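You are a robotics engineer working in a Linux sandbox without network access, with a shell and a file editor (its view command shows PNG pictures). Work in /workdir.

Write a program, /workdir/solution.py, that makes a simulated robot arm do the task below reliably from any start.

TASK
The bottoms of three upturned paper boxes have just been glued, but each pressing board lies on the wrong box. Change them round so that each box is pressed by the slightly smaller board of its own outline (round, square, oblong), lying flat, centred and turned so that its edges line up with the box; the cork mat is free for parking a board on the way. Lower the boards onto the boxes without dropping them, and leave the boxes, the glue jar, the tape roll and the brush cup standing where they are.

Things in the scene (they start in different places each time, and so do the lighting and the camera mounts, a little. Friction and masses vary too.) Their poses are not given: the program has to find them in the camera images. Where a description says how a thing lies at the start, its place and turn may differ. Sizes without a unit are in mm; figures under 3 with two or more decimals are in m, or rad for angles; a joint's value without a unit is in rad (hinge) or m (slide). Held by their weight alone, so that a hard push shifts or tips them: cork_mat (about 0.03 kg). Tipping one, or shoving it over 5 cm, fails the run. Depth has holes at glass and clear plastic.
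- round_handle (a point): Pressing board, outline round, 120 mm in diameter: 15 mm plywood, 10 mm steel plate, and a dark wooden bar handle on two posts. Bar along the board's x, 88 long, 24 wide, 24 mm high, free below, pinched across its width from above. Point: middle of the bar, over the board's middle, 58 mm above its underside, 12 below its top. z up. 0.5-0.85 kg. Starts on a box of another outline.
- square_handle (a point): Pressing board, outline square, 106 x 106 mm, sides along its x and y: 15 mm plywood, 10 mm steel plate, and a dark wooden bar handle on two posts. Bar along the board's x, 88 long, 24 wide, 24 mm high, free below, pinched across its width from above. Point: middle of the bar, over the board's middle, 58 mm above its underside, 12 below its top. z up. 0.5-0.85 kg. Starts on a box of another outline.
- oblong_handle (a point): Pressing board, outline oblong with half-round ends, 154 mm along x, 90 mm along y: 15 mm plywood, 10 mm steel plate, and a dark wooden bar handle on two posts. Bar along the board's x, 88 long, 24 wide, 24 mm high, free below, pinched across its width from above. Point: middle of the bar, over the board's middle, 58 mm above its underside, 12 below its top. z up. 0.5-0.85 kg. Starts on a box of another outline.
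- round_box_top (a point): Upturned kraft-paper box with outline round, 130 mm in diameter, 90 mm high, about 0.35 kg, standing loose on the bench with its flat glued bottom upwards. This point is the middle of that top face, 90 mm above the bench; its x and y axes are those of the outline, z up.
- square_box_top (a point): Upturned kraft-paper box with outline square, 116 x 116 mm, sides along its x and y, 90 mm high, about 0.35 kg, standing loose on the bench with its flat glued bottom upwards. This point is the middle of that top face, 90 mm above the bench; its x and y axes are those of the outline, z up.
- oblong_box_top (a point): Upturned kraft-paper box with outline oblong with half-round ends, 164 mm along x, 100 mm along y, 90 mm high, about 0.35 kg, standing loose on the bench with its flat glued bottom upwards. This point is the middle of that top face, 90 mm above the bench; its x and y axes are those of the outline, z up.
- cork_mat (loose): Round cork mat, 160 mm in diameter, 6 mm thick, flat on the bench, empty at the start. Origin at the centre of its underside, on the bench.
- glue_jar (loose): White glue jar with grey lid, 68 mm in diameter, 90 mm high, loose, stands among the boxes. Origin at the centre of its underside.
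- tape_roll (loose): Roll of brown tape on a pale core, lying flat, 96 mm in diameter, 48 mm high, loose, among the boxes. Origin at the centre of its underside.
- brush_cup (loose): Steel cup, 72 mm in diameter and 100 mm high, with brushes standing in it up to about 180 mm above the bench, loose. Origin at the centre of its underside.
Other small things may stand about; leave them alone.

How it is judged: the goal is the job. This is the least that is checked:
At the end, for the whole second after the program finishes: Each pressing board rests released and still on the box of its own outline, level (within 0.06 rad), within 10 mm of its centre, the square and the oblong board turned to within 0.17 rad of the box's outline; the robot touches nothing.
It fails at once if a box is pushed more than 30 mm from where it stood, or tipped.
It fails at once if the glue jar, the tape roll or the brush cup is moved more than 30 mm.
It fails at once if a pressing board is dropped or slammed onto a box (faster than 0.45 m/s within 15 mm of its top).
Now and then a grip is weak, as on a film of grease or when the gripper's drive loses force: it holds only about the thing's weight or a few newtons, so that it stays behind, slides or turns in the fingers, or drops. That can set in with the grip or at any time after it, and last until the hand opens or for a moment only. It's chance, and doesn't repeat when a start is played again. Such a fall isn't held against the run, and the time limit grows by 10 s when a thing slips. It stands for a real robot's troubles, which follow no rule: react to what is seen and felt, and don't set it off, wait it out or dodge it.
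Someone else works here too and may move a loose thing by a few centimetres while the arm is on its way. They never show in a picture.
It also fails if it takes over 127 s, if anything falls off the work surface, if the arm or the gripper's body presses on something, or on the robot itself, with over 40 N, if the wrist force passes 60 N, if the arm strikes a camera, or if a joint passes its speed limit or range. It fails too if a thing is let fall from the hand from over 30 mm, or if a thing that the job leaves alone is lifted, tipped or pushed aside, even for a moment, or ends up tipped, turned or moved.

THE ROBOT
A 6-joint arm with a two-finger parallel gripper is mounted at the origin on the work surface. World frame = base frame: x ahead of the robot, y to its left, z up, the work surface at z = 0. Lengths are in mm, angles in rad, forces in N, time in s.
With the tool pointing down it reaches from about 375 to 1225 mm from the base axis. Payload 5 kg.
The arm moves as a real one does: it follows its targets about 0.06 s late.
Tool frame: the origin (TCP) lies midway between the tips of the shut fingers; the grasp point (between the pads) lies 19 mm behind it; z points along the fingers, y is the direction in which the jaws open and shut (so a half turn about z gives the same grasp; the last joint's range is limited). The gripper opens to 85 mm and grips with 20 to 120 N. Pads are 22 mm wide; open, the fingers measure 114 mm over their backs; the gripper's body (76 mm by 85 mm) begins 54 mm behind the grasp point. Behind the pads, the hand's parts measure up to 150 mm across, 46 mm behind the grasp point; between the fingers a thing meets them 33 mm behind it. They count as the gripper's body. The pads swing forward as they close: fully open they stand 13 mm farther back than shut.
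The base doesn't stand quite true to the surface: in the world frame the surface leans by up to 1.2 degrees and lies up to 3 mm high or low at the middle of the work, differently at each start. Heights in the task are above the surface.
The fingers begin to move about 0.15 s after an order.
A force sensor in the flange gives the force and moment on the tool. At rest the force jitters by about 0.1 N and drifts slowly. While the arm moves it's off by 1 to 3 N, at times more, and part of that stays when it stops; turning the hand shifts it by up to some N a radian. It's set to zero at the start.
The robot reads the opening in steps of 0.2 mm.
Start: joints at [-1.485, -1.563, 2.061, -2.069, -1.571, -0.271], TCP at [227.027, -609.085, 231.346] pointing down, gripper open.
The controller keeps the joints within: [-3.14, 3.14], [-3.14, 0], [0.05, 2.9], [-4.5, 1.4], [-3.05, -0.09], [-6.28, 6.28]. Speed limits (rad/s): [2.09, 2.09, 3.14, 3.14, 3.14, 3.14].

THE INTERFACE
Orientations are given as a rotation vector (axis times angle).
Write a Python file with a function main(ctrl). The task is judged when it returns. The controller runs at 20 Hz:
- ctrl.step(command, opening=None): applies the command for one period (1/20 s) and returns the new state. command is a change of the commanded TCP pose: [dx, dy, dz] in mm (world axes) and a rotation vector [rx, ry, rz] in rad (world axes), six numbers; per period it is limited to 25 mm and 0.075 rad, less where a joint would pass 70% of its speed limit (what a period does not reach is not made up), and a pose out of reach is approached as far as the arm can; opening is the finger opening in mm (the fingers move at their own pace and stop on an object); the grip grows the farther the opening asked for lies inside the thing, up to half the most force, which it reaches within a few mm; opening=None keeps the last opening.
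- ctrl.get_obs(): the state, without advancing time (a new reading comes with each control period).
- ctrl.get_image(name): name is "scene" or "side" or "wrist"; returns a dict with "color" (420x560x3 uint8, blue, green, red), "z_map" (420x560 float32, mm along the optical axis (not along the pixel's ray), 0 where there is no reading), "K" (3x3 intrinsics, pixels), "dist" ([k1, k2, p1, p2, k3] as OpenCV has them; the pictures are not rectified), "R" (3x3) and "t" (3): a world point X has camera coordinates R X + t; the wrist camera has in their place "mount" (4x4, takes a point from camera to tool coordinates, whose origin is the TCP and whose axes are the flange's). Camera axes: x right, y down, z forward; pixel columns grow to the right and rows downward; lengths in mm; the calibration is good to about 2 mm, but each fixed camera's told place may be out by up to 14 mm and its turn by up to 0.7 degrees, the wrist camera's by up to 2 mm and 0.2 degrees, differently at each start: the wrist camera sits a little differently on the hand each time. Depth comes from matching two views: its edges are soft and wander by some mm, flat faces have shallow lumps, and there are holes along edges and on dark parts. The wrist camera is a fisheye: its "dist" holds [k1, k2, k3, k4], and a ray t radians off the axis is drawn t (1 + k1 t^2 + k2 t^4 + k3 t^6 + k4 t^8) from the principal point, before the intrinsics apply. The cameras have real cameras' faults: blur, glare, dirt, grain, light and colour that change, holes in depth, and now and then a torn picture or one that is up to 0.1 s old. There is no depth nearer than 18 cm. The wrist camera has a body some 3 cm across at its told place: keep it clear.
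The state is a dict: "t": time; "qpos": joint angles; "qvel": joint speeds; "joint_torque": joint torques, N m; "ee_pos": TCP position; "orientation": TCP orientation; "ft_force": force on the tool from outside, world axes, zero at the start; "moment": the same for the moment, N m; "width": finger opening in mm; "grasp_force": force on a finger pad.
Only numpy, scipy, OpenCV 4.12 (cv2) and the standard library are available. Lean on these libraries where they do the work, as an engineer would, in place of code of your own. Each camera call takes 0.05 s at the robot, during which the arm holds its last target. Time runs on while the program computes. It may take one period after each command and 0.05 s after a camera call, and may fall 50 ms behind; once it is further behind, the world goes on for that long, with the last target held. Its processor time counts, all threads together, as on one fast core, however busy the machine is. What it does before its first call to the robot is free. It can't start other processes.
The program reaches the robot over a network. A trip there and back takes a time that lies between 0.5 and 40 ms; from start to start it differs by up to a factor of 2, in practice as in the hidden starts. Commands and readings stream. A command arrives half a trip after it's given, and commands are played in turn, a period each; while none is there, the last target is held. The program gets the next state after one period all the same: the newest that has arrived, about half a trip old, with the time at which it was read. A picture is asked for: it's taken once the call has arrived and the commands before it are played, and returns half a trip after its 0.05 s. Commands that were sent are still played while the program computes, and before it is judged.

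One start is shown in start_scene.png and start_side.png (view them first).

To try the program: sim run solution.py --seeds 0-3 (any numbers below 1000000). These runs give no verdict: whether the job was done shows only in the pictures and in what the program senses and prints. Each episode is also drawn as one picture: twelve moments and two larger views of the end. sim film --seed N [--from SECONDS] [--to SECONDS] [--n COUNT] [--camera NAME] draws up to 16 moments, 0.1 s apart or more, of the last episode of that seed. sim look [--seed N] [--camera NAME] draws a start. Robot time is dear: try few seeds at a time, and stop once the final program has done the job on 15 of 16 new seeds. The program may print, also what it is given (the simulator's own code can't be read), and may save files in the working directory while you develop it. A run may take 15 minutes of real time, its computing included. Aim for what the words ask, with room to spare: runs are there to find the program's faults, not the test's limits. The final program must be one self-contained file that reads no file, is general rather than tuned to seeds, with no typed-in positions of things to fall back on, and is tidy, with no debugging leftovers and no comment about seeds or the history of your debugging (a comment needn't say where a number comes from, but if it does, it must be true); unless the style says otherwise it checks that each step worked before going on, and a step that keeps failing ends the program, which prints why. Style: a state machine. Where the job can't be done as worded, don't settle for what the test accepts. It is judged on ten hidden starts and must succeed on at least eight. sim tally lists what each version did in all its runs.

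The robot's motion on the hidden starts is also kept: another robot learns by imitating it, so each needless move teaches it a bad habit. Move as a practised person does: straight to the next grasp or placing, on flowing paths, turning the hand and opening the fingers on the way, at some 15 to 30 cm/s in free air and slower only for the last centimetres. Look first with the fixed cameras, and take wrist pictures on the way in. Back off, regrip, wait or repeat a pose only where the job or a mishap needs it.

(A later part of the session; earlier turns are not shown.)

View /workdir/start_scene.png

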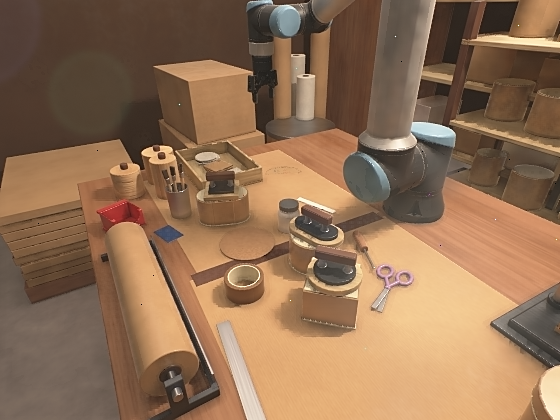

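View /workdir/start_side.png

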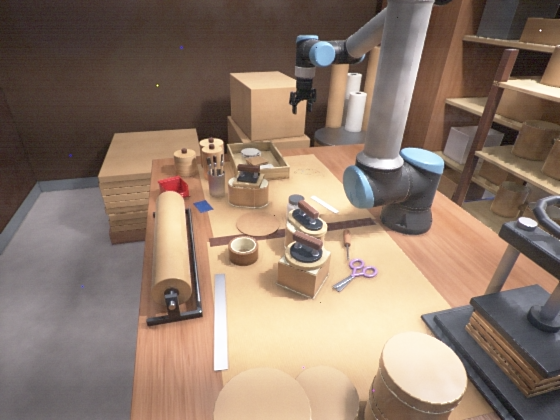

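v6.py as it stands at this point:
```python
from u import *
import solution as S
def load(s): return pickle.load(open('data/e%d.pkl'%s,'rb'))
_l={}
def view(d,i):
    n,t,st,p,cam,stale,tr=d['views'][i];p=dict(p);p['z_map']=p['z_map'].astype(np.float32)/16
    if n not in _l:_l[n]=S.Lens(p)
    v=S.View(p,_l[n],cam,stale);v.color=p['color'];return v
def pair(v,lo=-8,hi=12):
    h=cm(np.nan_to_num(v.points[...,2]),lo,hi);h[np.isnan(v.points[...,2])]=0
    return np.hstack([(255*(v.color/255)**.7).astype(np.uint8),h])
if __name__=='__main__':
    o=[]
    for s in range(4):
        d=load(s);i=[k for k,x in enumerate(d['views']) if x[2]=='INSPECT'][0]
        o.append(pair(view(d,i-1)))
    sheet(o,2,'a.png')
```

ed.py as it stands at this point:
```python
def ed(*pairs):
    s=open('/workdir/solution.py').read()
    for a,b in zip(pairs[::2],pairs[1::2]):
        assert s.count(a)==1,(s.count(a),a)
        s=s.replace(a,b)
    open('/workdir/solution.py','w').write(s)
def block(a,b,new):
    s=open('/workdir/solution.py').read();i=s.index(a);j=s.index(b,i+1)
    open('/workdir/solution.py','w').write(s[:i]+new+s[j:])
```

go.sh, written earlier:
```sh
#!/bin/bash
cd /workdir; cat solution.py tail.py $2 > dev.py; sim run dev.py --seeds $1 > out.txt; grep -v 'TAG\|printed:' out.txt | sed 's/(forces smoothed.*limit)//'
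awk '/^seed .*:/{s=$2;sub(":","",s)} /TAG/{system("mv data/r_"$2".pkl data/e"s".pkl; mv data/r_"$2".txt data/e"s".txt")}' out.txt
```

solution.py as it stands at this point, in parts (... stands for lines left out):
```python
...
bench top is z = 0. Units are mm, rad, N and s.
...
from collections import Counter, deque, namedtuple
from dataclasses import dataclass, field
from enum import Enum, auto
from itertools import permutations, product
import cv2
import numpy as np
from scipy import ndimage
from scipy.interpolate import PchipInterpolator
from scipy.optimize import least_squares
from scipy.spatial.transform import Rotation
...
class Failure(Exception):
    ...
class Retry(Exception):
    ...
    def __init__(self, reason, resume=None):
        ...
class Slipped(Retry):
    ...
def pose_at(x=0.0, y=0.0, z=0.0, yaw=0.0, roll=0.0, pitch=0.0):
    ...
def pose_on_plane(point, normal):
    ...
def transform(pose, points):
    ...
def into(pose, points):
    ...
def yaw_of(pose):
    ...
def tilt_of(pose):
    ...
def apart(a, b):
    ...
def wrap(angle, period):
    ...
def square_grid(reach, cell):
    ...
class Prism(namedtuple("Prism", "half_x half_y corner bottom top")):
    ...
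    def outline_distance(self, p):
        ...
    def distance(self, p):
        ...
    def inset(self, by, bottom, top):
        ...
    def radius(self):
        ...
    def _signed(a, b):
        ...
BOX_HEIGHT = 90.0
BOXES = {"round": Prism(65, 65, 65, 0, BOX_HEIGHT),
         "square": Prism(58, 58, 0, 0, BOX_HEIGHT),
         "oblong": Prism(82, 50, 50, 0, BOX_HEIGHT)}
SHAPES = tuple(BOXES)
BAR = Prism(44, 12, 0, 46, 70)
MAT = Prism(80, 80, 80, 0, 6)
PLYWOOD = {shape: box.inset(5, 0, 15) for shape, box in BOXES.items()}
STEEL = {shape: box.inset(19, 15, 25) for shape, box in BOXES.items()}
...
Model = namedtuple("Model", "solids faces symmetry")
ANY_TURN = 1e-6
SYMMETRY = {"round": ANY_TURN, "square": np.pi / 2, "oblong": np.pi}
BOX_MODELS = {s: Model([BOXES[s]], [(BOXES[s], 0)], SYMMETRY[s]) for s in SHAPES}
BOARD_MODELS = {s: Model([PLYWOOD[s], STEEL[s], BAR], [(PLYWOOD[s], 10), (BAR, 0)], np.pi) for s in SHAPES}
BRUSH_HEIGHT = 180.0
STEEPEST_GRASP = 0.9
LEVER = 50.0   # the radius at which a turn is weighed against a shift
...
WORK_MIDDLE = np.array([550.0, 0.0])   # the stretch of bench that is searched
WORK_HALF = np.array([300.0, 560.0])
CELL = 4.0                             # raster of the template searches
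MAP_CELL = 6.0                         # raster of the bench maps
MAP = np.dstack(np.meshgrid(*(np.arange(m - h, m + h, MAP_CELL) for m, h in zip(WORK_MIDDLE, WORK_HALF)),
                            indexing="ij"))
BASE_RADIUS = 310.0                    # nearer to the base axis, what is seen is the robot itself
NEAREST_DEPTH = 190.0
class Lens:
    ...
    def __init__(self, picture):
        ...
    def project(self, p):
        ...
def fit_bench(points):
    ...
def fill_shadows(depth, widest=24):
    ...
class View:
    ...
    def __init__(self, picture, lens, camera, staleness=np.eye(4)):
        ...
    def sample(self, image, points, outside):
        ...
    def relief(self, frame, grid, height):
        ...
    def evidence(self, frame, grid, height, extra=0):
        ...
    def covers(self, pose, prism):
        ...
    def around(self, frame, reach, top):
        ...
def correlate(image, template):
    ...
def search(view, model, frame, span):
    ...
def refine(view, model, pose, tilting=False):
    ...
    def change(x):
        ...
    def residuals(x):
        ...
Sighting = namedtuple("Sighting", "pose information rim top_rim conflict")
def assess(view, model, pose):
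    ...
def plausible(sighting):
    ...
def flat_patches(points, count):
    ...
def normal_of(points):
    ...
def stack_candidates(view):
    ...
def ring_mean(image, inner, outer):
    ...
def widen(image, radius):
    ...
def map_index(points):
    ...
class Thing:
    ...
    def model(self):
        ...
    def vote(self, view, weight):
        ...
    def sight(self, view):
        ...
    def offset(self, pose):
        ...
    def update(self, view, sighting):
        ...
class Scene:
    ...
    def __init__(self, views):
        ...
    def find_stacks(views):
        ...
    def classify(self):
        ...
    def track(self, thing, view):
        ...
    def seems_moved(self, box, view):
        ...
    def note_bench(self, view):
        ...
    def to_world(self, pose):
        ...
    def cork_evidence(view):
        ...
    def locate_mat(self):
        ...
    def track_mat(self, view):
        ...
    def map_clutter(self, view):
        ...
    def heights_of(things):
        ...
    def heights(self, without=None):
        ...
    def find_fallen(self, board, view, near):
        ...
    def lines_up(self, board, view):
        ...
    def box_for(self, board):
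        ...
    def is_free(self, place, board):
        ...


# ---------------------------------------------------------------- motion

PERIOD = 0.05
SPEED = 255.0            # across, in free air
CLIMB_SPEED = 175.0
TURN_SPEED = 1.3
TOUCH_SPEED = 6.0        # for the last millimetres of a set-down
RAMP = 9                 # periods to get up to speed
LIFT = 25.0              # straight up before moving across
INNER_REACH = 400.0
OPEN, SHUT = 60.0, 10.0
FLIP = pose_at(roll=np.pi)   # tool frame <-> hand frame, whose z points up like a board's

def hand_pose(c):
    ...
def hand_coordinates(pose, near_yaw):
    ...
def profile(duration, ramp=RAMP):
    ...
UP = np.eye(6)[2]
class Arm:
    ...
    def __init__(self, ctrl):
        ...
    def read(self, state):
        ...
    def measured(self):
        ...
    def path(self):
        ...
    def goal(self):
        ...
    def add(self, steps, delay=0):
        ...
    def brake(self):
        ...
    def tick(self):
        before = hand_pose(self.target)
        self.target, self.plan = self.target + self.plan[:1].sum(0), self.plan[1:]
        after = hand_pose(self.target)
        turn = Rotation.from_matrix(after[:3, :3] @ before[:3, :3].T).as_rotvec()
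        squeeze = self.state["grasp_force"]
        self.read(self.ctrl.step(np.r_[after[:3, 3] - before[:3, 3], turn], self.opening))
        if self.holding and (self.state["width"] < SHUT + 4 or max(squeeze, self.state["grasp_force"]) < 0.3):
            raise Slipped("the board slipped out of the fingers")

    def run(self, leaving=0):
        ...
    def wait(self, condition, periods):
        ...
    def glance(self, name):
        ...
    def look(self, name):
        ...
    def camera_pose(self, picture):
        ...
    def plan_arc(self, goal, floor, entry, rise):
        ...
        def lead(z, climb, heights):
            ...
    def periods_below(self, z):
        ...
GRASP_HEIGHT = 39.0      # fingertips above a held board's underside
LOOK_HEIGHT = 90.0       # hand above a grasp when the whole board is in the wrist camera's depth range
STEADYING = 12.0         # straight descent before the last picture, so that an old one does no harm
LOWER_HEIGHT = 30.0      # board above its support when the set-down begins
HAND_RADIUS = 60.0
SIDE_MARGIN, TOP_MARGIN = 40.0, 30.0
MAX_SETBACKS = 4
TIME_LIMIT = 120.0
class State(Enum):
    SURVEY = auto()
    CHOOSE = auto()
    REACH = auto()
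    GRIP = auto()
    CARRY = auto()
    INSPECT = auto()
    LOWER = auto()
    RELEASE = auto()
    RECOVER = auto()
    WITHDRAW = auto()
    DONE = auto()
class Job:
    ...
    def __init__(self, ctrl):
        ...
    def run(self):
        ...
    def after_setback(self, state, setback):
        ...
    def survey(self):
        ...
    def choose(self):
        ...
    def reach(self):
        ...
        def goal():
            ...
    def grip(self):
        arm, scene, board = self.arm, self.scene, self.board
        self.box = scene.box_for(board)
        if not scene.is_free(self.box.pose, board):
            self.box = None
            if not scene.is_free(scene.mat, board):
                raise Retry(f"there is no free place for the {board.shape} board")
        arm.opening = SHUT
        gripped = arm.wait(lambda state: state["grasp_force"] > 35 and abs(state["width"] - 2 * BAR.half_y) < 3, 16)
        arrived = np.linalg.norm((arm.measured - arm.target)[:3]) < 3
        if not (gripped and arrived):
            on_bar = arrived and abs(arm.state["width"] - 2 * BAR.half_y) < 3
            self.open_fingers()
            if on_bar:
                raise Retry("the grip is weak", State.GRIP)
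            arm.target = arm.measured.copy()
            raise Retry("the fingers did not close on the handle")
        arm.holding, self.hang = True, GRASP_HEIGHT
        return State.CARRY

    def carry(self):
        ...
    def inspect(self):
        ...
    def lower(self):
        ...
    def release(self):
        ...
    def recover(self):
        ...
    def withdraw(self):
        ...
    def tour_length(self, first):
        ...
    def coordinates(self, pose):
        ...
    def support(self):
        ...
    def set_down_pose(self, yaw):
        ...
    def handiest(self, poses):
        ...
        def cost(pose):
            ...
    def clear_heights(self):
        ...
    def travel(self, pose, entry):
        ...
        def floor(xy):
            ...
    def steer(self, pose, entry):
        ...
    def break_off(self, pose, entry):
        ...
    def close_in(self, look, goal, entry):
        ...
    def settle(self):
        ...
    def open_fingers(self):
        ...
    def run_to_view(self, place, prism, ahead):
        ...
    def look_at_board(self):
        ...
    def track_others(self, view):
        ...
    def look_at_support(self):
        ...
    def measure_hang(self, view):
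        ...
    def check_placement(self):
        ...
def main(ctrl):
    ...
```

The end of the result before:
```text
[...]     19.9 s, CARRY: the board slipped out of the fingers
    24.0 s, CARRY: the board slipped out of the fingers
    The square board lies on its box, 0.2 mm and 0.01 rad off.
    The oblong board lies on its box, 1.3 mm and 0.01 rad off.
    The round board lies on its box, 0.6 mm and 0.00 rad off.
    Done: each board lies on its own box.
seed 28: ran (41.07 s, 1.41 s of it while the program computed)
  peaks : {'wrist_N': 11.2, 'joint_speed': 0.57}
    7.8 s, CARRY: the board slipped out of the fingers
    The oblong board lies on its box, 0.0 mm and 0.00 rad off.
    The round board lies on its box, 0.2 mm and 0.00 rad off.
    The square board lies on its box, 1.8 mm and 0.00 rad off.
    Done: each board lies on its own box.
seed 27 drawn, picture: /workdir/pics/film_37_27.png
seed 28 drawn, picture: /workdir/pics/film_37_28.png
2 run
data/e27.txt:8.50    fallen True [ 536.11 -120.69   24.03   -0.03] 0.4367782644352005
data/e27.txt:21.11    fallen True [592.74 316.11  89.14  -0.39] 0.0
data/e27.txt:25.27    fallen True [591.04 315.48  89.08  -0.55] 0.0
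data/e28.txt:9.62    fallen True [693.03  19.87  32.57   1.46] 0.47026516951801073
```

```bash
cd /workdir; cat > t10.py <<'E'
from v6 import *
import sys
s,a,b=map(float,sys.argv[1:])
for st,c,op,o in load(s)['log']:
    if a<o['t']<b:print(st,'%.2f'%o['t'],o['ee_pos'],o['ft_force'],'w %.1f g %.1f'%(o['width'],o['grasp_force']))
E
python3 t10.py 27 19.15 20.1; echo; python3 t10.py 27 22.9 24.1; grep touch data/e2[4-8].txt | cut -c1-100
python3 -c "
from v6 import *
L=load(24)['log'];i=np.argmax([np.linalg.norm(l[3]['ft_force']) for l in L])
for l in L[i-3:i+3]:print(l[0],l[3]['t'],l[3]['ee_pos'],l[3]['ft_force'],l[3]['width'])"
```

```text
GRIP 19.16 [590.99 316.73 135.51] [-0.45  3.29  0.3 ] w 45.5 g 0.0
GRIP 19.21 [590.97 316.73 135.51] [-0.6   3.13  0.38] w 38.0 g 0.0
GRIP 19.26 [590.97 316.74 135.51] [0.67 4.78 0.7 ] w 30.6 g 2.4
GRIP 19.31 [591.29 316.86 135.88] [1.77 5.2  3.23] w 24.7 g 53.9
CARRY 19.36 [591.35 316.87 135.94] [-0.36  4.16  4.52] w 24.7 g 53.4
CARRY 19.41 [591.33 316.87 135.97] [1.25 4.4  1.98] w 24.7 g 53.5
CARRY 19.46 [591.17 316.82 136.08] [ 0.06  3.99 -3.46] w 24.7 g 54.1
CARRY 19.51 [590.84 316.71 136.65] [-0.18  3.94 -3.47] w 23.2 g 56.2
CARRY 19.56 [590.59 316.65 138.37] [-1.32  3.02 -2.86] w 23.6 g 32.2
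CARRY 19.61 [590.53 316.59 141.72] [-1.06  2.28 -2.54] w 23.8 g 19.6
CARRY 19.66 [590.52 316.58 146.68] [-1.12  0.99 -1.11] w 23.6 g 16.6
CARRY 19.71 [590.59 316.56 153.1 ] [-1.46  2.36 -1.52] w 23.6 g 13.3
CARRY 19.76 [590.66 316.51 160.52] [-0.63  1.84 -1.31] w 23.6 g 9.9
CARRY 19.81 [590.7  316.16 168.54] [0.3  4.79 0.03] w 22.3 g 0.0
CARRY 19.86 [590.51 314.79 176.73] [ 0.47  5.36 -0.68] w 14.4 g 0.0
RECOVER 19.91 [589.9  311.72 184.89] [ 0.06  5.33 -0.48] w 10.1 g 0.0
RECOVER 19.96 [588.94 307.06 192.52] [0.87 4.5  0.27] w 10.1 g 0.0
RECOVER 20.01 [587.99 302.58 198.56] [0.1  2.44 0.91] w 10.1 g 0.0
RECOVER 20.06 [587.32 300.34 202.77] [-0.19  1.66  0.86] w 10.6 g 0.0

REACH 22.93 [590.   315.18 140.96] [-0.48  2.34 -1.13] w 59.9 g 0.0
REACH 22.98 [589.95 315.19 137.66] [-1.1   2.47 -1.38] w 59.9 g 0.0
REACH 23.03 [589.96 315.18 135.87] [-0.26  2.5  -0.96] w 59.9 g 0.0
GRIP 23.08 [590.   315.21 135.18] [-0.05  2.76  0.05] w 59.9 g 0.0
GRIP 23.13 [590.11 315.23 135.11] [0.47 2.79 0.32] w 59.9 g 0.0
GRIP 23.18 [590.17 315.26 135.18] [0.35 2.74 0.18] w 59.9 g 0.0
GRIP 23.23 [590.22 315.25 135.25] [0.5  2.77 0.2 ] w 59.4 g 0.0
GRIP 23.28 [590.23 315.27 135.3 ] [0.48 2.68 0.19] w 52.9 g 0.0
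GRIP 23.33 [590.22 315.26 135.29] [0.18 2.63 0.41] w 45.5 g 0.0
GRIP 23.38 [590.22 315.27 135.31] [0.33 2.97 0.15] w 38.0 g 0.0
GRIP 23.43 [590.22 315.27 135.29] [1.37 3.68 0.49] w 30.6 g 1.9
GRIP 23.48 [590.56 315.37 135.68] [2.05 4.78 3.96] w 24.8 g 53.5
CARRY 23.53 [590.61 315.4  135.74] [0.45 3.61 4.74] w 24.8 g 53.0
CARRY 23.58 [590.58 315.38 135.74] [1.78 4.15 2.31] w 24.8 g 53.1
CARRY 23.63 [590.43 315.33 135.88] [ 1.32  3.25 -3.66] w 24.8 g 53.8
CARRY 23.68 [590.09 315.25 136.43] [ 0.39  3.28 -3.7 ] w 23.2 g 56.4
CARRY 23.73 [589.83 315.19 138.16] [-0.11  1.8  -4.18] w 23.6 g 31.6
CARRY 23.78 [589.78 315.12 141.53] [-1.41  2.08 -2.  ] w 23.8 g 14.9
CARRY 23.83 [589.8  315.1  146.55] [-0.6   2.47 -2.43] w 23.8 g 12.6
CARRY 23.88 [589.84 315.1  152.94] [-0.64  1.07 -2.07] w 23.8 g 10.1
CARRY 23.93 [589.93 314.99 160.36] [-0.17  0.63 -0.93] w 23.8 g 7.5
CARRY 23.98 [589.95 314.64 168.37] [-0.16  3.34  0.89] w 22.7 g 0.0
CARRY 24.03 [589.78 313.31 176.62] [ 0.68  2.77 -1.19] w 14.8 g 0.0
RECOVER 24.08 [589.16 310.24 184.77] [-0.56  2.26 -0.25] w 10.3 g 0.0
data/e24.txt:10.06    touch gap -0.1 hang 39.0 [-6.24 -3.5  11.5  21.69 15.86  3.32]
data/e24.txt:16.67    touch gap -0.0 hang 39.0 [-5.74 -3.78  5.3  10.83 10.01  4.43]
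data/e24.txt:25.86    touch gap -0.1 hang 39.0 [-7.52 -7.16  1.63  1.31  3.41  3.1 ]
data/e24.txt:33.92    touch gap 0.4 hang 39.0 [-6.15 -6.03  1.17  5.01  4.54  4.04]
data/e25.txt:10.08    touch gap 1.8 hang 39.0 [-6.37 -6.26 -0.19  7.8   8.65  3.27]
data/e25.txt:19.35    touch gap -0.1 hang 39.0 [-5.37 -5.41  3.67  8.6   9.16  4.55]
data/e25.txt:28.70    touch gap -0.3 hang 39.0 [-6.33 -6.66 -2.11  1.52  2.51  1.57]
data/e25.txt:37.23    touch gap 1.9 hang 39.0 [-5.7  -3.17 -0.45  2.48  3.5   2.9 ]
data/e26.txt:8.91    touch gap 1.6 hang 39.0 [-5.14 -3.72  3.78  8.42  8.7   4.8 ]
data/e26.txt:16.68    touch gap 0.5 hang 39.0 [-7.23 -4.45 -0.24  5.05  5.45  4.81]
data/e26.txt:24.79    touch gap 0.3 hang 39.0 [-5.5  -5.42  2.    3.06  3.53  3.  ]
data/e26.txt:32.33    touch gap -0.1 hang 39.0 [-5.39 -5.39  1.32  4.44  5.21  4.7 ]
data/e27.txt:14.98    touch gap 0.5 hang 39.0 [-6.36 -4.43 -1.82  0.65  1.42  1.03]
data/e27.txt:32.49    touch gap 0.1 hang 39.0 [-5.59 -2.47  3.96  8.79  9.4   6.19]
data/e27.txt:39.83    touch gap 0.9 hang 39.0 [-7.23 -3.46 -0.81  3.61  3.86  3.47]
data/e27.txt:47.46    touch gap -0.1 hang 39.0 [-6.67 -3.79 -0.05  5.59  6.09  2.16]
data/e28.txt:17.02    touch gap 0.2 hang 39.0 [-5.31 -3.7   2.73  8.72 10.41  5.27]
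data/e28.txt:23.86    touch gap 0.2 hang 39.0 [-6.82 -5.96 -2.37  1.68  3.94  2.15]
data/e28.txt:30.44    touch gap 0.0 hang 39.0 [-6.16 -6.38 -1.35  4.31  4.2   3.83]
data/e28.txt:38.27    touch gap 0.0 hang 39.0 [-5.2  -5.03  2.53  7.71  7.88  4.18]
LOWER 9.8083 [440.75  87.48  46.35] [-0.2   0.89 -6.24] 23.220000000000002
LOWER 9.8583 [440.77  87.47  46.06] [-1.68  1.75 -3.5 ] 23.220000000000002
LOWER 9.9083 [440.98  87.43  45.95] [-6.67  2.11 11.5 ] 23.220000000000002
LOWER 9.9583 [441.26  87.36  45.89] [-10.16   2.45  21.69] 23.220000000000002
LOWER 10.0083 [441.42  87.34  45.93] [-7.67  2.44 15.86] 23.220000000000002
LOWER 10.0583 [441.39  87.36  45.99] [-0.98  1.69  3.32] 23.220000000000002
```

```bash
cd /workdir; python3 -c "
from v6 import *
for s in [10,11,12,13,14,15,16,17,24,25,26,27,28]:
    L=load(s)['log'];print(s,['%.1f/%.0f>%.1f/%.0f'%(L[i+1][3]['width'],L[i+1][3]['grasp_force'],L[i+8][3]['width'],min(l[3]['grasp_force'] for l in L[i+1:i+12])) for i in range(len(L)-9) if L[i][0]=='GRIP' and L[i+1][0]!='GRIP'])"; grep -A1 'square board\|oblong box\|==' data/e27.txt | awk '$1>15&&$1<29'; python3 t10.py 27 27 28.2
```

```text
10 ['23.2/61>23.2/59', '23.2/60>23.2/59', '23.2/61>23.2/59', '23.2/60>23.2/59']
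11 ['23.2/61>23.2/59', '23.2/61>23.2/60', '23.2/61>23.2/59', '23.2/60>23.2/59']
12 ['23.0/60>23.0/59', '23.0/61>23.0/59', '23.0/61>23.0/59', '23.0/61>23.0/59']
13 ['23.0/60>23.0/59', '23.0/61>23.0/59', '23.0/61>23.0/59', '23.0/60>23.0/59']
14 ['23.0/60>23.0/59', '23.0/60>23.0/59', '23.0/60>23.0/59', '23.2/59>23.2/59']
15 ['23.2/60>23.2/59', '23.2/60>23.2/59', '23.2/60>23.2/59', '23.2/59>23.2/58']
16 ['23.0/60>23.0/59', '23.0/60>23.0/59', '23.0/61>23.0/59', '23.0/61>23.0/59']
17 ['23.0/61>23.0/59', '23.0/60>23.0/59', '23.2/59>23.2/58', '23.0/60>23.0/59']
24 ['23.2/60>23.2/59', '23.2/60>23.2/59', '23.2/60>23.2/59', '23.2/60>23.2/59']
25 ['23.0/60>23.0/59', '23.0/60>23.0/59', '23.2/60>23.2/59', '23.2/60>23.2/59']
26 ['23.2/59>23.2/58', '23.0/61>23.0/59', '23.0/60>23.0/59', '23.0/60>23.0/59']
27 ['24.5/54>24.5/54', '25.0/53>25.0/53', '24.7/53>23.6/0', '24.8/53>23.8/0', '24.7/53>24.7/53', '24.8/53>24.8/53', '23.8/57>23.8/56']
28 ['23.2/60>23.2/59', '23.2/60>23.2/59', '23.2/61>23.2/59', '23.2/60>23.2/59', '23.2/60>23.2/59']
15.23 == CHOOSE round
15.23 == REACH square
17.27 look 9 wrist [620.65 213.88 256.12  -0.3 ] benchz 7.5 stale [-3.8  23.16  0.  ]
17.27    sight square board [593.24 316.44  90.    -0.24] off [-10.45 -11.97  -3.49] rim 0.59 conf 0
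17.27       -> True [593.15 319.98  90.    -0.23] [2.78 8.9  2.2 ]
17.46    sight oblong box [598.61 316.47   0.    -0.32] off [ -5.09 -11.94  -0.59] rim 0.23 conf 0
17.46       -> True [598.39 320.53   0.    -0.32] [3.21 9.2  4.95]
18.11    sight square board [592.8  317.8   90.    -0.24] off [-0.35 -2.18 -0.45] rim 0.90 conf 0
18.11       -> True [593.05 317.9   90.    -0.24] [1.85 2.27 1.35]
18.31    sight oblong box [597.06 316.24   0.    -0.29] off [-1.33 -4.3   1.51] rim 0.28 conf 4
18.31       -> True [597.82 316.95   0.    -0.31] [2.2  3.39 3.29]
18.86 == GRIP square
19.31 == CARRY square
19.86 == RECOVER square
21.11 look 11 wrist [586.85 312.75 237.41  -0.41] benchz 8.4 stale [-0.01 -0.   -0.01]
21.11    sight oblong box [596.8  315.27   0.    -0.23] off [-1.02 -1.68  3.92] rim 0.26 conf 3
21.11       -> True [597.45 316.37   0.    -0.28] [1.81 2.5  2.67]
21.11 == REACH square
22.28 look 12 wrist [590.6  314.93 227.64  -0.56] benchz 8.5 stale [ 0.02 -0.12 -4.82]
22.28    sight square board [592.22 316.6   89.14  -0.4 ] off [-0.52  0.49 -0.09] rim 0.93 conf 0
22.28       -> True [592.39 316.45  89.14  -0.4 ] [1.81 1.72 1.43]
22.48    sight oblong box [595.79 314.7    0.    -0.21] off [-1.65 -1.68  3.48] rim 0.22 conf 2
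22.48       -> True [596.98 316.36   0.    -0.27] [1.62 2.25 2.58]
23.03 == GRIP square
23.48 == CARRY square
24.03 == RECOVER square
25.27 look 13 wrist [585.96 311.22 238.09  -0.56] benchz 8.1 stale [0.01 0.01 0.01]
25.27    sight oblong box [595.62 314.76   0.    -0.2 ] off [-1.36 -1.6   3.73] rim 0.29 conf 3
25.27       -> True [596.68 316.     0.    -0.25] [1.51 1.97 2.27]
25.27 == REACH square
26.44 look 14 wrist [589.01 314.3  227.93  -0.71] benchz 8.2 stale [ 0.01 -0.14 -4.85]
26.44    sight square board [590.72 315.82  89.08  -0.54] off [-0.32  0.34  0.22] rim 0.92 conf 0
26.44       -> True [590.83 315.72  89.08  -0.54] [1.81 1.73 1.44]
26.64    sight oblong box [595.22 315.46   0.    -0.21] off [-1.46 -0.54  1.92] rim 0.28 conf 2
26.64       -> True [596.36 316.01   0.    -0.25] [1.44 1.84 2.17]
27.19 == GRIP square
27.64 == CARRY square
REACH 27.04 [588.67 314.5  145.91] [0.52 2.15 0.08] w 59.9 g 0.0
REACH 27.09 [588.55 314.46 140.88] [0.21 2.47 0.09] w 59.9 g 0.0
REACH 27.14 [588.48 314.46 137.55] [-0.31  1.55 -0.91] w 59.9 g 0.0
REACH 27.19 [588.5  314.45 135.76] [-0.25  1.89 -0.23] w 59.9 g 0.0
GRIP 27.24 [588.57 314.46 135.08] [-0.25  2.08  0.08] w 59.9 g 0.0
GRIP 27.29 [588.64 314.49 134.97] [0.01 1.98 0.24] w 59.9 g 0.0
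GRIP 27.34 [588.73 314.52 135.07] [-0.07  2.22  0.36] w 59.9 g 0.0
GRIP 27.39 [588.75 314.52 135.12] [0.02 2.38 0.56] w 59.4 g 0.0
GRIP 27.44 [588.78 314.53 135.17] [0.2  2.09 0.09] w 52.9 g 0.0
GRIP 27.49 [588.77 314.54 135.19] [-0.    2.29  0.38] w 45.5 g 0.0
GRIP 27.54 [588.76 314.55 135.2 ] [-0.09  2.23  0.25] w 38.0 g 0.0
GRIP 27.59 [588.77 314.52 135.2 ] [0.11 2.51 0.19] w 30.6 g 0.0
GRIP 27.64 [589.07 314.64 135.54] [2.45 4.3  2.51] w 24.7 g 53.9
CARRY 27.69 [589.14 314.66 135.6 ] [0.45 2.79 4.17] w 24.7 g 53.3
CARRY 27.74 [589.11 314.65 135.62] [1.46 3.02 1.91] w 24.7 g 53.4
CARRY 27.79 [588.94 314.58 135.72] [ 1.05  2.31 -4.04] w 24.7 g 54.2
CARRY 27.84 [588.5  314.47 136.17] [ 0.45  2.39 -7.02] w 24.7 g 54.3
CARRY 27.89 [588.18 314.38 137.82] [ 1.18  2.71 -6.93] w 24.7 g 54.3
CARRY 27.94 [588.05 314.35 141.11] [ 0.41  2.61 -7.66] w 24.7 g 54.3
CARRY 27.99 [588.04 314.35 146.08] [ 0.7   2.69 -7.22] w 24.7 g 54.3
CARRY 28.04 [588.09 314.36 152.46] [ 0.65  1.76 -5.94] w 24.7 g 54.3
CARRY 28.09 [588.19 314.25 159.88] [ 0.07  2.28 -7.08] w 24.7 g 54.3
CARRY 28.14 [588.16 313.86 167.88] [-0.31  2.96 -7.41] w 24.7 g 54.3
CARRY 28.19 [587.93 312.51 176.04] [ 0.7   2.65 -7.32] w 24.7 g 54.3
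```

```bash
cd /workdir; python3 -c "
from v6 import *
r=np.array([np.linalg.norm(l[1][3:]) for l in load(27)['log']]);print('lost turn',(r-.075).clip(0).sum())"
python3 - <<'E'
from ed import *
ed('TURN_SPEED = 1.3\n','TURN_SPEED = 1.2\nMAX_TURN_STEP = 0.068\n',
'''        self.target, self.plan = self.target + self.plan[:1].sum(0), self.plan[1:]
''','''        step, self.plan = self.plan[:1].sum(0), self.plan[1:]
        if np.linalg.norm(step[3:]) > MAX_TURN_STEP:   # the controller would drop the excess, so put it off
            excess = np.r_[0, 0, 0, step[3:]] * (1 - MAX_TURN_STEP / np.linalg.norm(step[3:]))
            step -= excess
            self.add([excess])
        self.target = self.target + step
''',
'''        arrived = np.linalg.norm((arm.measured - arm.target)[:3]) < 3
''','''        error = arm.measured - arm.target
        arrived = np.linalg.norm(error[:3]) < 3 and np.linalg.norm(error[3:]) < 0.03
''')
E
sed -n '/^class Job/,$p' solution.py; awk 'length>120' solution.py; python3 -m pyflakes solution.py; wc -l solution.py; ./go.sh 27
```

```text
lost turn 0.1661332584277613
class Job:
    """The state machine: each state is the method of its name and returns the next state."""

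    def __init__(self, ctrl):
        self.arm = Arm(ctrl)
        self.scene = None
        self.board = None          # the board being moved
        self.box = None            # where it goes; None for the mat
        self.hang = GRASP_HEIGHT   # how far its underside is below the fingertips
        self.squeeze = 0.0         # the pad force when that was last seen
        self.unchecked = None      # a board just set on its box, to be looked at while leaving
        self.mount = None          # the wrist camera in the hand frame
        self.blind = None          # its pixels that get no depth
        self.setbacks = Counter()

    def run(self):
        state = State.SURVEY
        while state is not State.DONE:
            if self.arm.state["t"] > TIME_LIMIT:
                raise Failure(f"out of time in {state.name}")
            try:
                state = getattr(self, state.name.lower())()
            except Retry as setback:
                state = self.after_setback(state, setback)

    def after_setback(self, state, setback):
        print(f"{self.arm.state['t']:.1f} s, {state.name}: {setback}")
        self.arm.brake()
        self.setbacks[state, self.board] += 1
        if self.setbacks[state, self.board] > MAX_SETBACKS:
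            raise Failure(f"{state.name} keeps failing: {setback}")
        if isinstance(setback, Slipped):
            self.arm.holding, self.arm.opening = False, OPEN
            self.board.pose = pose_at(*self.arm.measured[:2], BOX_HEIGHT)
            return State.RECOVER
        if state in (State.SURVEY, State.RECOVER, State.RELEASE):
            return state
        return setback.resume or (State.INSPECT if self.arm.holding else State.CHOOSE)

    # ---- states

    def survey(self):
        self.scene = Scene([self.arm.look("scene"), self.arm.look("side")])
        view = self.arm.look("wrist")
        self.mount = np.linalg.inv(hand_pose(self.arm.measured)) @ view.bench @ view.camera
        self.blind = cv2.morphologyEx(np.isnan(view.points[..., 2]).astype(np.uint8), cv2.MORPH_OPEN, np.ones((15, 15)))
        return State.CHOOSE

    def choose(self):
        scene = self.scene
        waiting = [board for board in scene.boards if not board.placed]
        ready = [board for board in waiting if scene.is_free(scene.box_for(board).pose, board)]
        if not waiting:
            return State.WITHDRAW
        if ready:
            self.board = min(ready, key=lambda board: apart(board.pose, hand_pose(self.arm.goal)))
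        else:
            self.board = min(waiting, key=self.tour_length)
        return State.REACH

    def reach(self):
        arm, board = self.arm, self.board
        arm.opening = OPEN
        # A slanting board is approached along its own axis, from a stand-off.
        slanting = tilt_of(board.pose) > 0.1
        standoff = pose_at(z=45 if slanting else 0)
        entry = LOOK_HEIGHT + STEADYING - standoff[2, 3]
        grasp = self.handiest([board.pose @ pose_at(z=GRASP_HEIGHT, yaw=yaw) for yaw in (0, np.pi)])

        def goal():
            flipped = board.pose[:3, 0] @ grasp[:3, 0] < 0
            return board.pose @ pose_at(z=GRASP_HEIGHT, yaw=np.pi * flipped)

        self.travel(goal() @ standoff, entry)
        self.check_placement()
        if not board.shape_checked and self.run_to_view(board.pose, board.model.solids[0], 110):
            view, _ = self.look_at_board()
            self.steer(goal() @ standoff, entry)
            self.track_others(view)
        view = self.close_in(self.look_at_board, lambda: goal() @ standoff, entry)
        if view is None:
            raise Retry(f"the {board.shape} board is not where it was", State.RECOVER)
        self.track_others(view)
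        arm.run(leaving=RAMP // 2 if slanting else 0)
        if slanting:
            arm.add(np.outer(profile(0.6), self.coordinates(goal()) - arm.goal))
            arm.run()
        return State.GRIP

    def grip(self):
        arm, scene, board = self.arm, self.scene, self.board
        self.box = scene.box_for(board)
        if not scene.is_free(self.box.pose, board):
            self.box = None
            if not scene.is_free(scene.mat, board):
                raise Retry(f"there is no free place for the {board.shape} board")
        arm.opening = SHUT
        gripped = arm.wait(lambda state: state["grasp_force"] > 35 and abs(state["width"] - 2 * BAR.half_y) < 3, 16)
        error = arm.measured - arm.target
        arrived = np.linalg.norm(error[:3]) < 3 and np.linalg.norm(error[3:]) < 0.03
        if not (gripped and arrived):
            on_bar = arrived and abs(arm.state["width"] - 2 * BAR.half_y) < 3
            self.open_fingers()
            if on_bar:
                raise Retry("the grip is weak", State.GRIP)
            arm.target = arm.measured.copy()
            raise Retry("the fingers did not close on the handle")
        arm.holding, self.hang = True, GRASP_HEIGHT
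        return State.CARRY

    def carry(self):
        arm, box = self.arm, self.box
        if tilt_of(hand_pose(arm.goal)) > 0.1:   # level a slanting board before it passes over anything
            self.travel(pose_at(*arm.goal[:2], self.clear_heights()[map_index(arm.goal)], arm.goal[3]), 0)
            arm.run(leaving=RAMP)
        entry = STEADYING + (LOWER_HEIGHT if box else 2 * LOWER_HEIGHT)
        symmetry = box.model.symmetry if box else ANY_TURN
        yaw = yaw_of(box.pose) if symmetry > ANY_TURN else arm.goal[3]
        turns = np.arange(0, 2 * np.pi, max(symmetry, np.pi / 6))
        yaw = yaw_of(self.handiest([self.set_down_pose(yaw + turn) for turn in turns]))
        self.travel(self.set_down_pose(yaw), entry)
        if self.run_to_view(*self.support(), 50):
            self.look_at_support()
            self.steer(self.set_down_pose(yaw), entry)
        elif box:
            arm.run(leaving=np.sum(np.hypot(*(arm.path - arm.goal)[:, :2].T) < 30))
            if self.scene.seems_moved(box, arm.look("scene")):
                raise Retry(f"the {box.shape} box seems to have been moved")
        if not self.close_in(self.look_at_support, lambda: self.set_down_pose(yaw), entry):
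            raise Retry(f"the {'box' if box else 'mat'} is not where it was")
        return State.LOWER

    def inspect(self):
        """Hold the board aside, so that it does not hide the place it is to go."""
        yaw = self.arm.goal[3] + self.setbacks[State.INSPECT, self.board] * 0.5
        aside = self.set_down_pose(yaw) @ pose_at(x=-110, z=70)
        aside[2, 3] = max(aside[2, 3], self.clear_heights()[map_index(aside[:2, 3])])
        self.travel(aside, 0)
        self.settle()
        if not self.look_at_support()[1]:
            raise Retry("cannot find the place to set the board on")
        return State.CARRY

    def lower(self):
        """Ease the board down until its weight is felt to rest on the support."""
        arm = self.arm
        contact, step = arm.goal[2], -arm.plan[:1, 2].sum()
        arm.plan[:, 2] = 0
        hanging, resting = np.median(arm.forces, axis=0)[2], 0
        while resting < 3:
            if abs(arm.state["grasp_force"] - self.squeeze) > 3 and arm.forces[-1][2] - hanging < 3.5:
                # The pad force changes when the bar slides in the fingers.
                contact -= self.hang
                self.measure_hang(arm.glance("wrist"))
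                contact += self.hang
            gap, load = arm.target[2] - contact, arm.forces[-1][2] - hanging
            if gap < -10:
                raise Retry("the board met nothing to rest on")
            if load > (3.5 if gap < 8 else 10):
                resting, step = resting + 1, -0.15 if load > 12 else 0.0
            else:
                resting, step = 0, min(step + 2, np.clip(6 * (gap - 2.5), TOUCH_SPEED, CLIMB_SPEED) * PERIOD)
            arm.add(np.outer([-step], UP))
            arm.tick()
        return State.RELEASE

    def release(self):
        board = self.board
        self.arm.holding = False
        self.open_fingers()
        place, prism = self.support()
        board.pose = pose_at(*place[:2, 3], prism.top, self.arm.target[3])
        board.covariance = 3.0 ** 2 * np.eye(3)
        board.placed = self.box is not None
        self.unchecked = board if board.placed else None
        return State.CHOOSE

    def recover(self):
        """Find a board that has slipped or gone from its place, looking from another side each time."""
        arm, scene, board = self.arm, self.scene, self.board
        tries, near = self.setbacks[State.RECOVER, board], board.pose[:2, 3]
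        height = BOX_HEIGHT + GRASP_HEIGHT + LOOK_HEIGHT + STEADYING + 40 * min(tries, 2)
        outwards = np.arctan2(near[1], near[0])
        yaw = arm.goal[3] + (np.copysign(2.0, outwards - arm.goal[3]) if tries > 1 else 0)
        spot = pose_at(*near, height, yaw) @ pose_at(x=-80 if tries else 0)
        spot[:2, 3] *= max(INNER_REACH / np.hypot(*spot[:2, 3]), 1)
        self.travel(spot, 0)
        self.settle()
        view = arm.look("wrist")
        scene.note_bench(view)
        if not scene.find_fallen(board, view, near):
            raise Retry(f"cannot find the {board.shape} board lying handle up")
        self.track_others(view)
        box, level = scene.box_for(board), tilt_of(board.pose) < 0.03
        board.placed = level and apart(board.pose, box.pose) < 8 and scene.lines_up(board, view)
        out_of_the_way = level and board.pose[2, 3] < 2 * MAT.top
        return State.CHOOSE if board.placed or out_of_the_way else State.REACH

    def withdraw(self):
        self.arm.add(np.outer(profile(LOOK_HEIGHT / CLIMB_SPEED), LOOK_HEIGHT * UP))
        self.check_placement()
        self.arm.run()
        return State.DONE if all(board.placed for board in self.scene.boards) else State.CHOOSE

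    # ---- moving

    def tour_length(self, first):
        """The way the hand has to go if `first` is the board that is parked."""
        scene = self.scene
        stops, vacated = [hand_pose(self.arm.goal), first.pose, scene.mat], first.pose
        for _ in range(len(SHAPES) - 1):
            board = min(scene.boards, key=lambda board: apart(scene.box_for(board).pose, vacated))
            stops, vacated = stops + [board.pose, vacated], board.pose
        stops += [scene.mat, vacated]
        return sum(map(apart, stops, stops[1:]))

    def coordinates(self, pose):
        return hand_coordinates(self.scene.to_world(pose), self.arm.goal[3])

    def support(self):
        return (self.box.pose, self.box.model.solids[0]) if self.box else (self.scene.mat, MAT)

    def set_down_pose(self, yaw):
        """The hand pose nearest to `yaw` that centres and lines up the held board on its support."""
        place, prism = self.support()
        if self.box:
            yaw += wrap(yaw_of(place) - yaw, self.box.model.symmetry)
        return pose_at(*place[:2, 3], prism.top + self.hang, yaw)

    def handiest(self, poses):
        """The hand pose with the least turning that keeps camera and knuckles clear of tall things."""
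        heights = self.scene.heights(without=self.board)
        zones = [widen(heights, margin) for margin in (25, 55)]
        parts = np.array([self.mount[:3, 3] - [0, 0, 30], [0, 55, 55], [0, -55, 55]])

        def cost(pose):
            goal, points = self.coordinates(pose), transform(pose, parts)
            crowded = sum(np.sum(zone[map_index(points)] > points[:, 2]) for zone in zones)
            wound_up = abs(goal[3] - np.arctan2(goal[1], goal[0])) > 4.7
            return abs(goal[3] - self.arm.goal[3]) + 2 * crowded + 20 * wound_up

        return min(poses, key=cost)

    def clear_heights(self):
        """Bench map of the fingertip height at which the hand and its load pass over everything."""
        if self.arm.holding:
            radius = self.board.model.solids[0].radius
            return widen(self.scene.heights(without=self.board), radius + SIDE_MARGIN) + self.hang + TOP_MARGIN
        return widen(self.scene.heights(), HAND_RADIUS + SIDE_MARGIN) + TOP_MARGIN

    def travel(self, pose, entry):
        clear = self.clear_heights()
        bench = self.scene.to_world(pose) @ np.linalg.inv(pose)

        def floor(xy):
            return transform(bench, np.c_[xy, clear[map_index(xy)]])[:, 2]

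        self.arm.plan_arc(self.coordinates(pose), floor, entry, rise=LOOK_HEIGHT if self.unchecked else 0)

    def steer(self, pose, entry):
        """Bend the move under way towards a corrected goal; returns False if it had to be broken off."""
        arm = self.arm
        change = self.coordinates(pose) - arm.goal
        spare = len(arm.plan) - arm.periods_below(arm.goal[2] + entry / 2)
        if np.linalg.norm(change[:3]) + LEVER * abs(change[3]) < max(12, 4 * spare):
            arm.add(np.outer(profile(0, np.clip(spare, 6, 14)), change))
            return True
        self.break_off(pose, entry)
        return False

    def break_off(self, pose, entry):
        """Stop descending and head for the goal afresh."""
        self.arm.brake()
        self.travel(pose, entry - STEADYING)

    def close_in(self, look, goal, entry):
        """Take the last picture as the descent begins and steer by it.
        Returns its view, or None if pictures do not bear the goal out."""
        arm, height = self.arm, entry - STEADYING
        for attempt in range(3):
            arm.run(leaving=arm.periods_below(arm.goal[2] + height))
            view, seen = look()
            if seen and self.steer(goal(), entry):
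                return view
            if not seen:
                if attempt:
                    break
                self.break_off(goal(), entry)
            height = entry - 1.5 * STEADYING
        return None

    def settle(self):
        self.arm.add(np.zeros((3, 6)), len(self.arm.plan))
        self.arm.run()

    def open_fingers(self):
        self.arm.opening = OPEN
        if not self.arm.wait(lambda state: state["width"] > 2 * BAR.half_y + 4 and state["grasp_force"] < 2, 20):
            raise Retry("the fingers do not open")

    # ---- looking on the way

    def run_to_view(self, place, prism, ahead):
        """Run on to the last good view of a prism's top, at least `ahead` before the goal.
        Returns False, without moving, if the planned path has none."""
        arm = self.arm
        grid = square_grid(prism.radius, 12)
        face = grid[np.abs(prism.outline_distance(grid)) < 6]
        face = transform(self.scene.to_world(place), np.c_[face, np.full(len(face), prism.top)])
        path, eye, shares = arm.path, self.mount[:3, 3], {}
        left = np.hypot(*(path - arm.goal)[:, :2].T)
        for i in np.flatnonzero((left > ahead) & (left < 280)):
            points = into(hand_pose(path[i]), face)
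            local = into(self.mount, points)
            u, v = arm.lenses["wrist"].project(local)
            clear = (ndimage.map_coordinates(self.blind, [v, u], order=0, cval=1) == 0) & (local[:, 2] > NEAREST_DEPTH)
            if arm.holding:
                crossing = eye + (points - eye) * (-self.hang - eye[2]) / (points[:, 2:] - eye[2])
                clear &= self.board.model.solids[0].outline_distance(crossing) > 8
            shares[i] = clear.mean()
        good = [i for i, share in shares.items() if share > max(0.45, max(shares.values()) - 0.15)]
        if good:
            arm.run(leaving=len(path) - 1 - good[-1])
        return bool(good)

    def look_at_board(self):
        """Wrist picture with the hand empty: the view, and whether it shows the wanted board well."""
        view = self.arm.look("wrist")
        self.scene.note_bench(view)
        sighting = self.scene.track(self.board, view)
        return view, sighting is not None and sighting.rim > 0.3

    def track_others(self, view):
        """Update all else that a view shows, a piece each period, so that the arm moves on meanwhile."""
        arm, scene = self.arm, self.scene
        for thing in scene.boxes + scene.boards:
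            if thing is not self.board and view.covers(thing.pose, thing.model.solids[0]) > 0.6:
                arm.run(leaving=max(len(arm.plan) - 2, 0))
                scene.track(thing, view)
        arm.run(leaving=max(len(arm.plan) - 1, 0))
        scene.map_clutter(view)
        if scene.is_free(scene.mat, None):
            scene.track_mat(view)

    def look_at_support(self):
        """Wrist picture with a board in hand: the view, and whether it bears out where the support is."""
        view = self.arm.look("wrist")
        self.scene.note_bench(view)
        self.measure_hang(view)
        if self.box is None:
            return view, self.scene.track_mat(view)
        self.scene.track(self.box, view)
        # The held board may hide nearly all of the box, but only if the box is right under it.
        return view, plausible(assess(view, self.box.model, self.box.pose))

    def measure_hang(self, view):
        """See from the plywood beside the fingers whether the board has slid down in them."""
        plywood, steel, _ = self.board.model.solids
        hand = view.camera @ np.linalg.inv(self.mount)
        points, firm = view.around(hand @ pose_at(z=-GRASP_HEIGHT), plywood.radius, plywood.top)
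        rim = firm & (plywood.outline_distance(points) < -3) & (steel.outline_distance(points) > 5)
        slide = plywood.top - points[rim, 2]
        slide = slide[(slide > -5) & (slide < 30)]
        if len(slide) > 20 and np.median(slide) > 3:
            self.hang = GRASP_HEIGHT + np.median(slide)
        self.squeeze = self.arm.state["grasp_force"]

    def check_placement(self):
        """On the way up from a board just set on its box, see whether the two line up."""
        arm, board, self.unchecked = self.arm, self.unchecked, None
        if board is None:
            return
        height = arm.target[2] + LOOK_HEIGHT - 8
        while len(arm.plan) and arm.target[2] < height:
            arm.run(leaving=len(arm.plan) - 1)
        board.placed = self.scene.lines_up(board, arm.look("wrist"))
        if not board.placed:
            raise Retry(f"the {board.shape} board needs setting straight")


def main(ctrl):
    try:
        Job(ctrl).run()
        print("Done: each board lies on its own box.")
    except Failure as failure:
        print(f"Stopped: {failure}")
1179 solution.py
seed 27: ran (34.33 s, 0.91 s of it while the program computed)
  peaks : {'wrist_N': 11.51, 'joint_speed': 0.43}
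    The square board lies on its box, 0.1 mm and 0.01 rad off.
    The oblong board lies on its box, 1.2 mm and 0.00 rad off.
    The round board lies on its box, 0.1 mm and 0.00 rad off.
    Done: each board lies on its own box.
seed 27 drawn, picture: /workdir/pics/film_38_27.png
1 run
```

```bash
cd /workdir; python3 - <<'E'
from ed import *
ed('''        arm.holding, self.hang = True, GRASP_HEIGHT
''','''        arm.holding, self.hang = True, GRASP_HEIGHT
        arm.forces.clear()   # from here on their median is the force with the board hanging
''','''                scene.track(thing, view)
''','''                scene.track(thing, view)
                if thing.placed and apart(thing.pose, scene.box_for(thing).pose) > 12:
                    thing.placed = scene.lines_up(thing, view)
''')
E
python3 -c "
from v6 import *
L=load(27)['log'];print(['%.1f'%L[i+1][3]['width'] for i in range(len(L)-9) if L[i][0]=='GRIP' and L[i+1][0]!='GRIP'])"
sim run solution.py --seeds 100-107 | sed 's/(forces smoothed.*limit)//' | grep -v printed
```

```text
['23.2', '23.2', '23.2', '23.2']
seed 100: ran (33.72 s, 0.82 s of it while the program computed)
  peaks : {'wrist_N': 11.58, 'joint_speed': 0.47}
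    The oblong board lies on its box, 0.4 mm and 0.00 rad off.
    The round board lies on its box, 1.1 mm and 0.00 rad off.
    The square board lies on its box, 0.7 mm and 0.00 rad off.
    Done: each board lies on its own box.
seed 101: ran (34.31 s, 0.8 s of it while the program computed)
  peaks : {'wrist_N': 10.43, 'joint_speed': 0.29}
    The square board lies on its box, 0.3 mm and 0.00 rad off.
    The oblong board lies on its box, 1.3 mm and 0.01 rad off.
    The round board lies on its box, 0.8 mm and 0.00 rad off.
    Done: each board lies on its own box.
seed 102: ran (34.08 s, 0.82 s of it while the program computed)
  peaks : {'wrist_N': 9.83, 'joint_speed': 0.27}
    The oblong board lies on its box, 0.2 mm and 0.00 rad off.
    The round board lies on its box, 1.0 mm and 0.00 rad off.
    The square board lies on its box, 0.4 mm and 0.01 rad off.
    Done: each board lies on its own box.
seed 103: ran (39.26 s, 1.23 s of it while the program computed)
  peaks : {'wrist_N': 12.77, 'joint_speed': 0.29}
    14.0 s, CARRY: the board slipped out of the fingers
    The square board lies on its box, 0.3 mm and 0.00 rad off.
    The oblong board lies on its box, 0.8 mm and 0.01 rad off.
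    The round board lies on its box, 0.4 mm and 0.00 rad off.
    Done: each board lies on its own box.
seed 104: ran (34.13 s, 0.73 s of it while the program computed)
  peaks : {'wrist_N': 11.66, 'joint_speed': 0.38}
    The oblong board lies on its box, 1.1 mm and 0.00 rad off.
    The round board lies on its box, 0.4 mm and 0.00 rad off.
    The square board lies on its box, 0.1 mm and 0.00 rad off.
    Done: each board lies on its own box.
seed 105: ran (32.89 s, 0.78 s of it while the program computed)
  peaks : {'wrist_N': 10.99, 'joint_speed': 0.26}
    The square board lies on its box, 1.1 mm and 0.01 rad off.
    The oblong board lies on its box, 0.2 mm and 0.01 rad off.
    The round board lies on its box, 0.4 mm and 0.00 rad off.
    Done: each board lies on its own box.
seed 106: ran (35.32 s, 0.82 s of it while the program computed)
  peaks : {'wrist_N': 11.71, 'joint_speed': 0.45}
    The round board lies on its box, 0.9 mm and 0.00 rad off.
    The square board lies on its box, 0.3 mm and 0.00 rad off.
    The oblong board lies on its box, 1.0 mm and 0.00 rad off.
    Done: each board lies on its own box.
seed 107: ran (31.72 s, 0.91 s of it while the program computed)
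  peaks : {'wrist_N': 9.67, 'joint_speed': 0.39}
    The square board lies on its box, 1.8 mm and 0.01 rad off.
    The oblong board lies on its box, 0.8 mm and 0.01 rad off.
    The round board lies on its box, 0.5 mm and 0.00 rad off.
    Done: each board lies on its own box.
seed 100 drawn, picture: /workdir/pics/film_46_100.png
seed 101 drawn, picture: /workdir/pics/film_46_101.png
seed 102 drawn, picture: /workdir/pics/film_46_102.png
seed 103 drawn, picture: /workdir/pics/film_46_103.png
seed 104 drawn, picture: /workdir/pics/film_46_104.png
seed 105 drawn, picture: /workdir/pics/film_46_105.png
seed 106 drawn, picture: /workdir/pics/film_46_106.png
seed 107 drawn, picture: /workdir/pics/film_46_107.png
8 run
```

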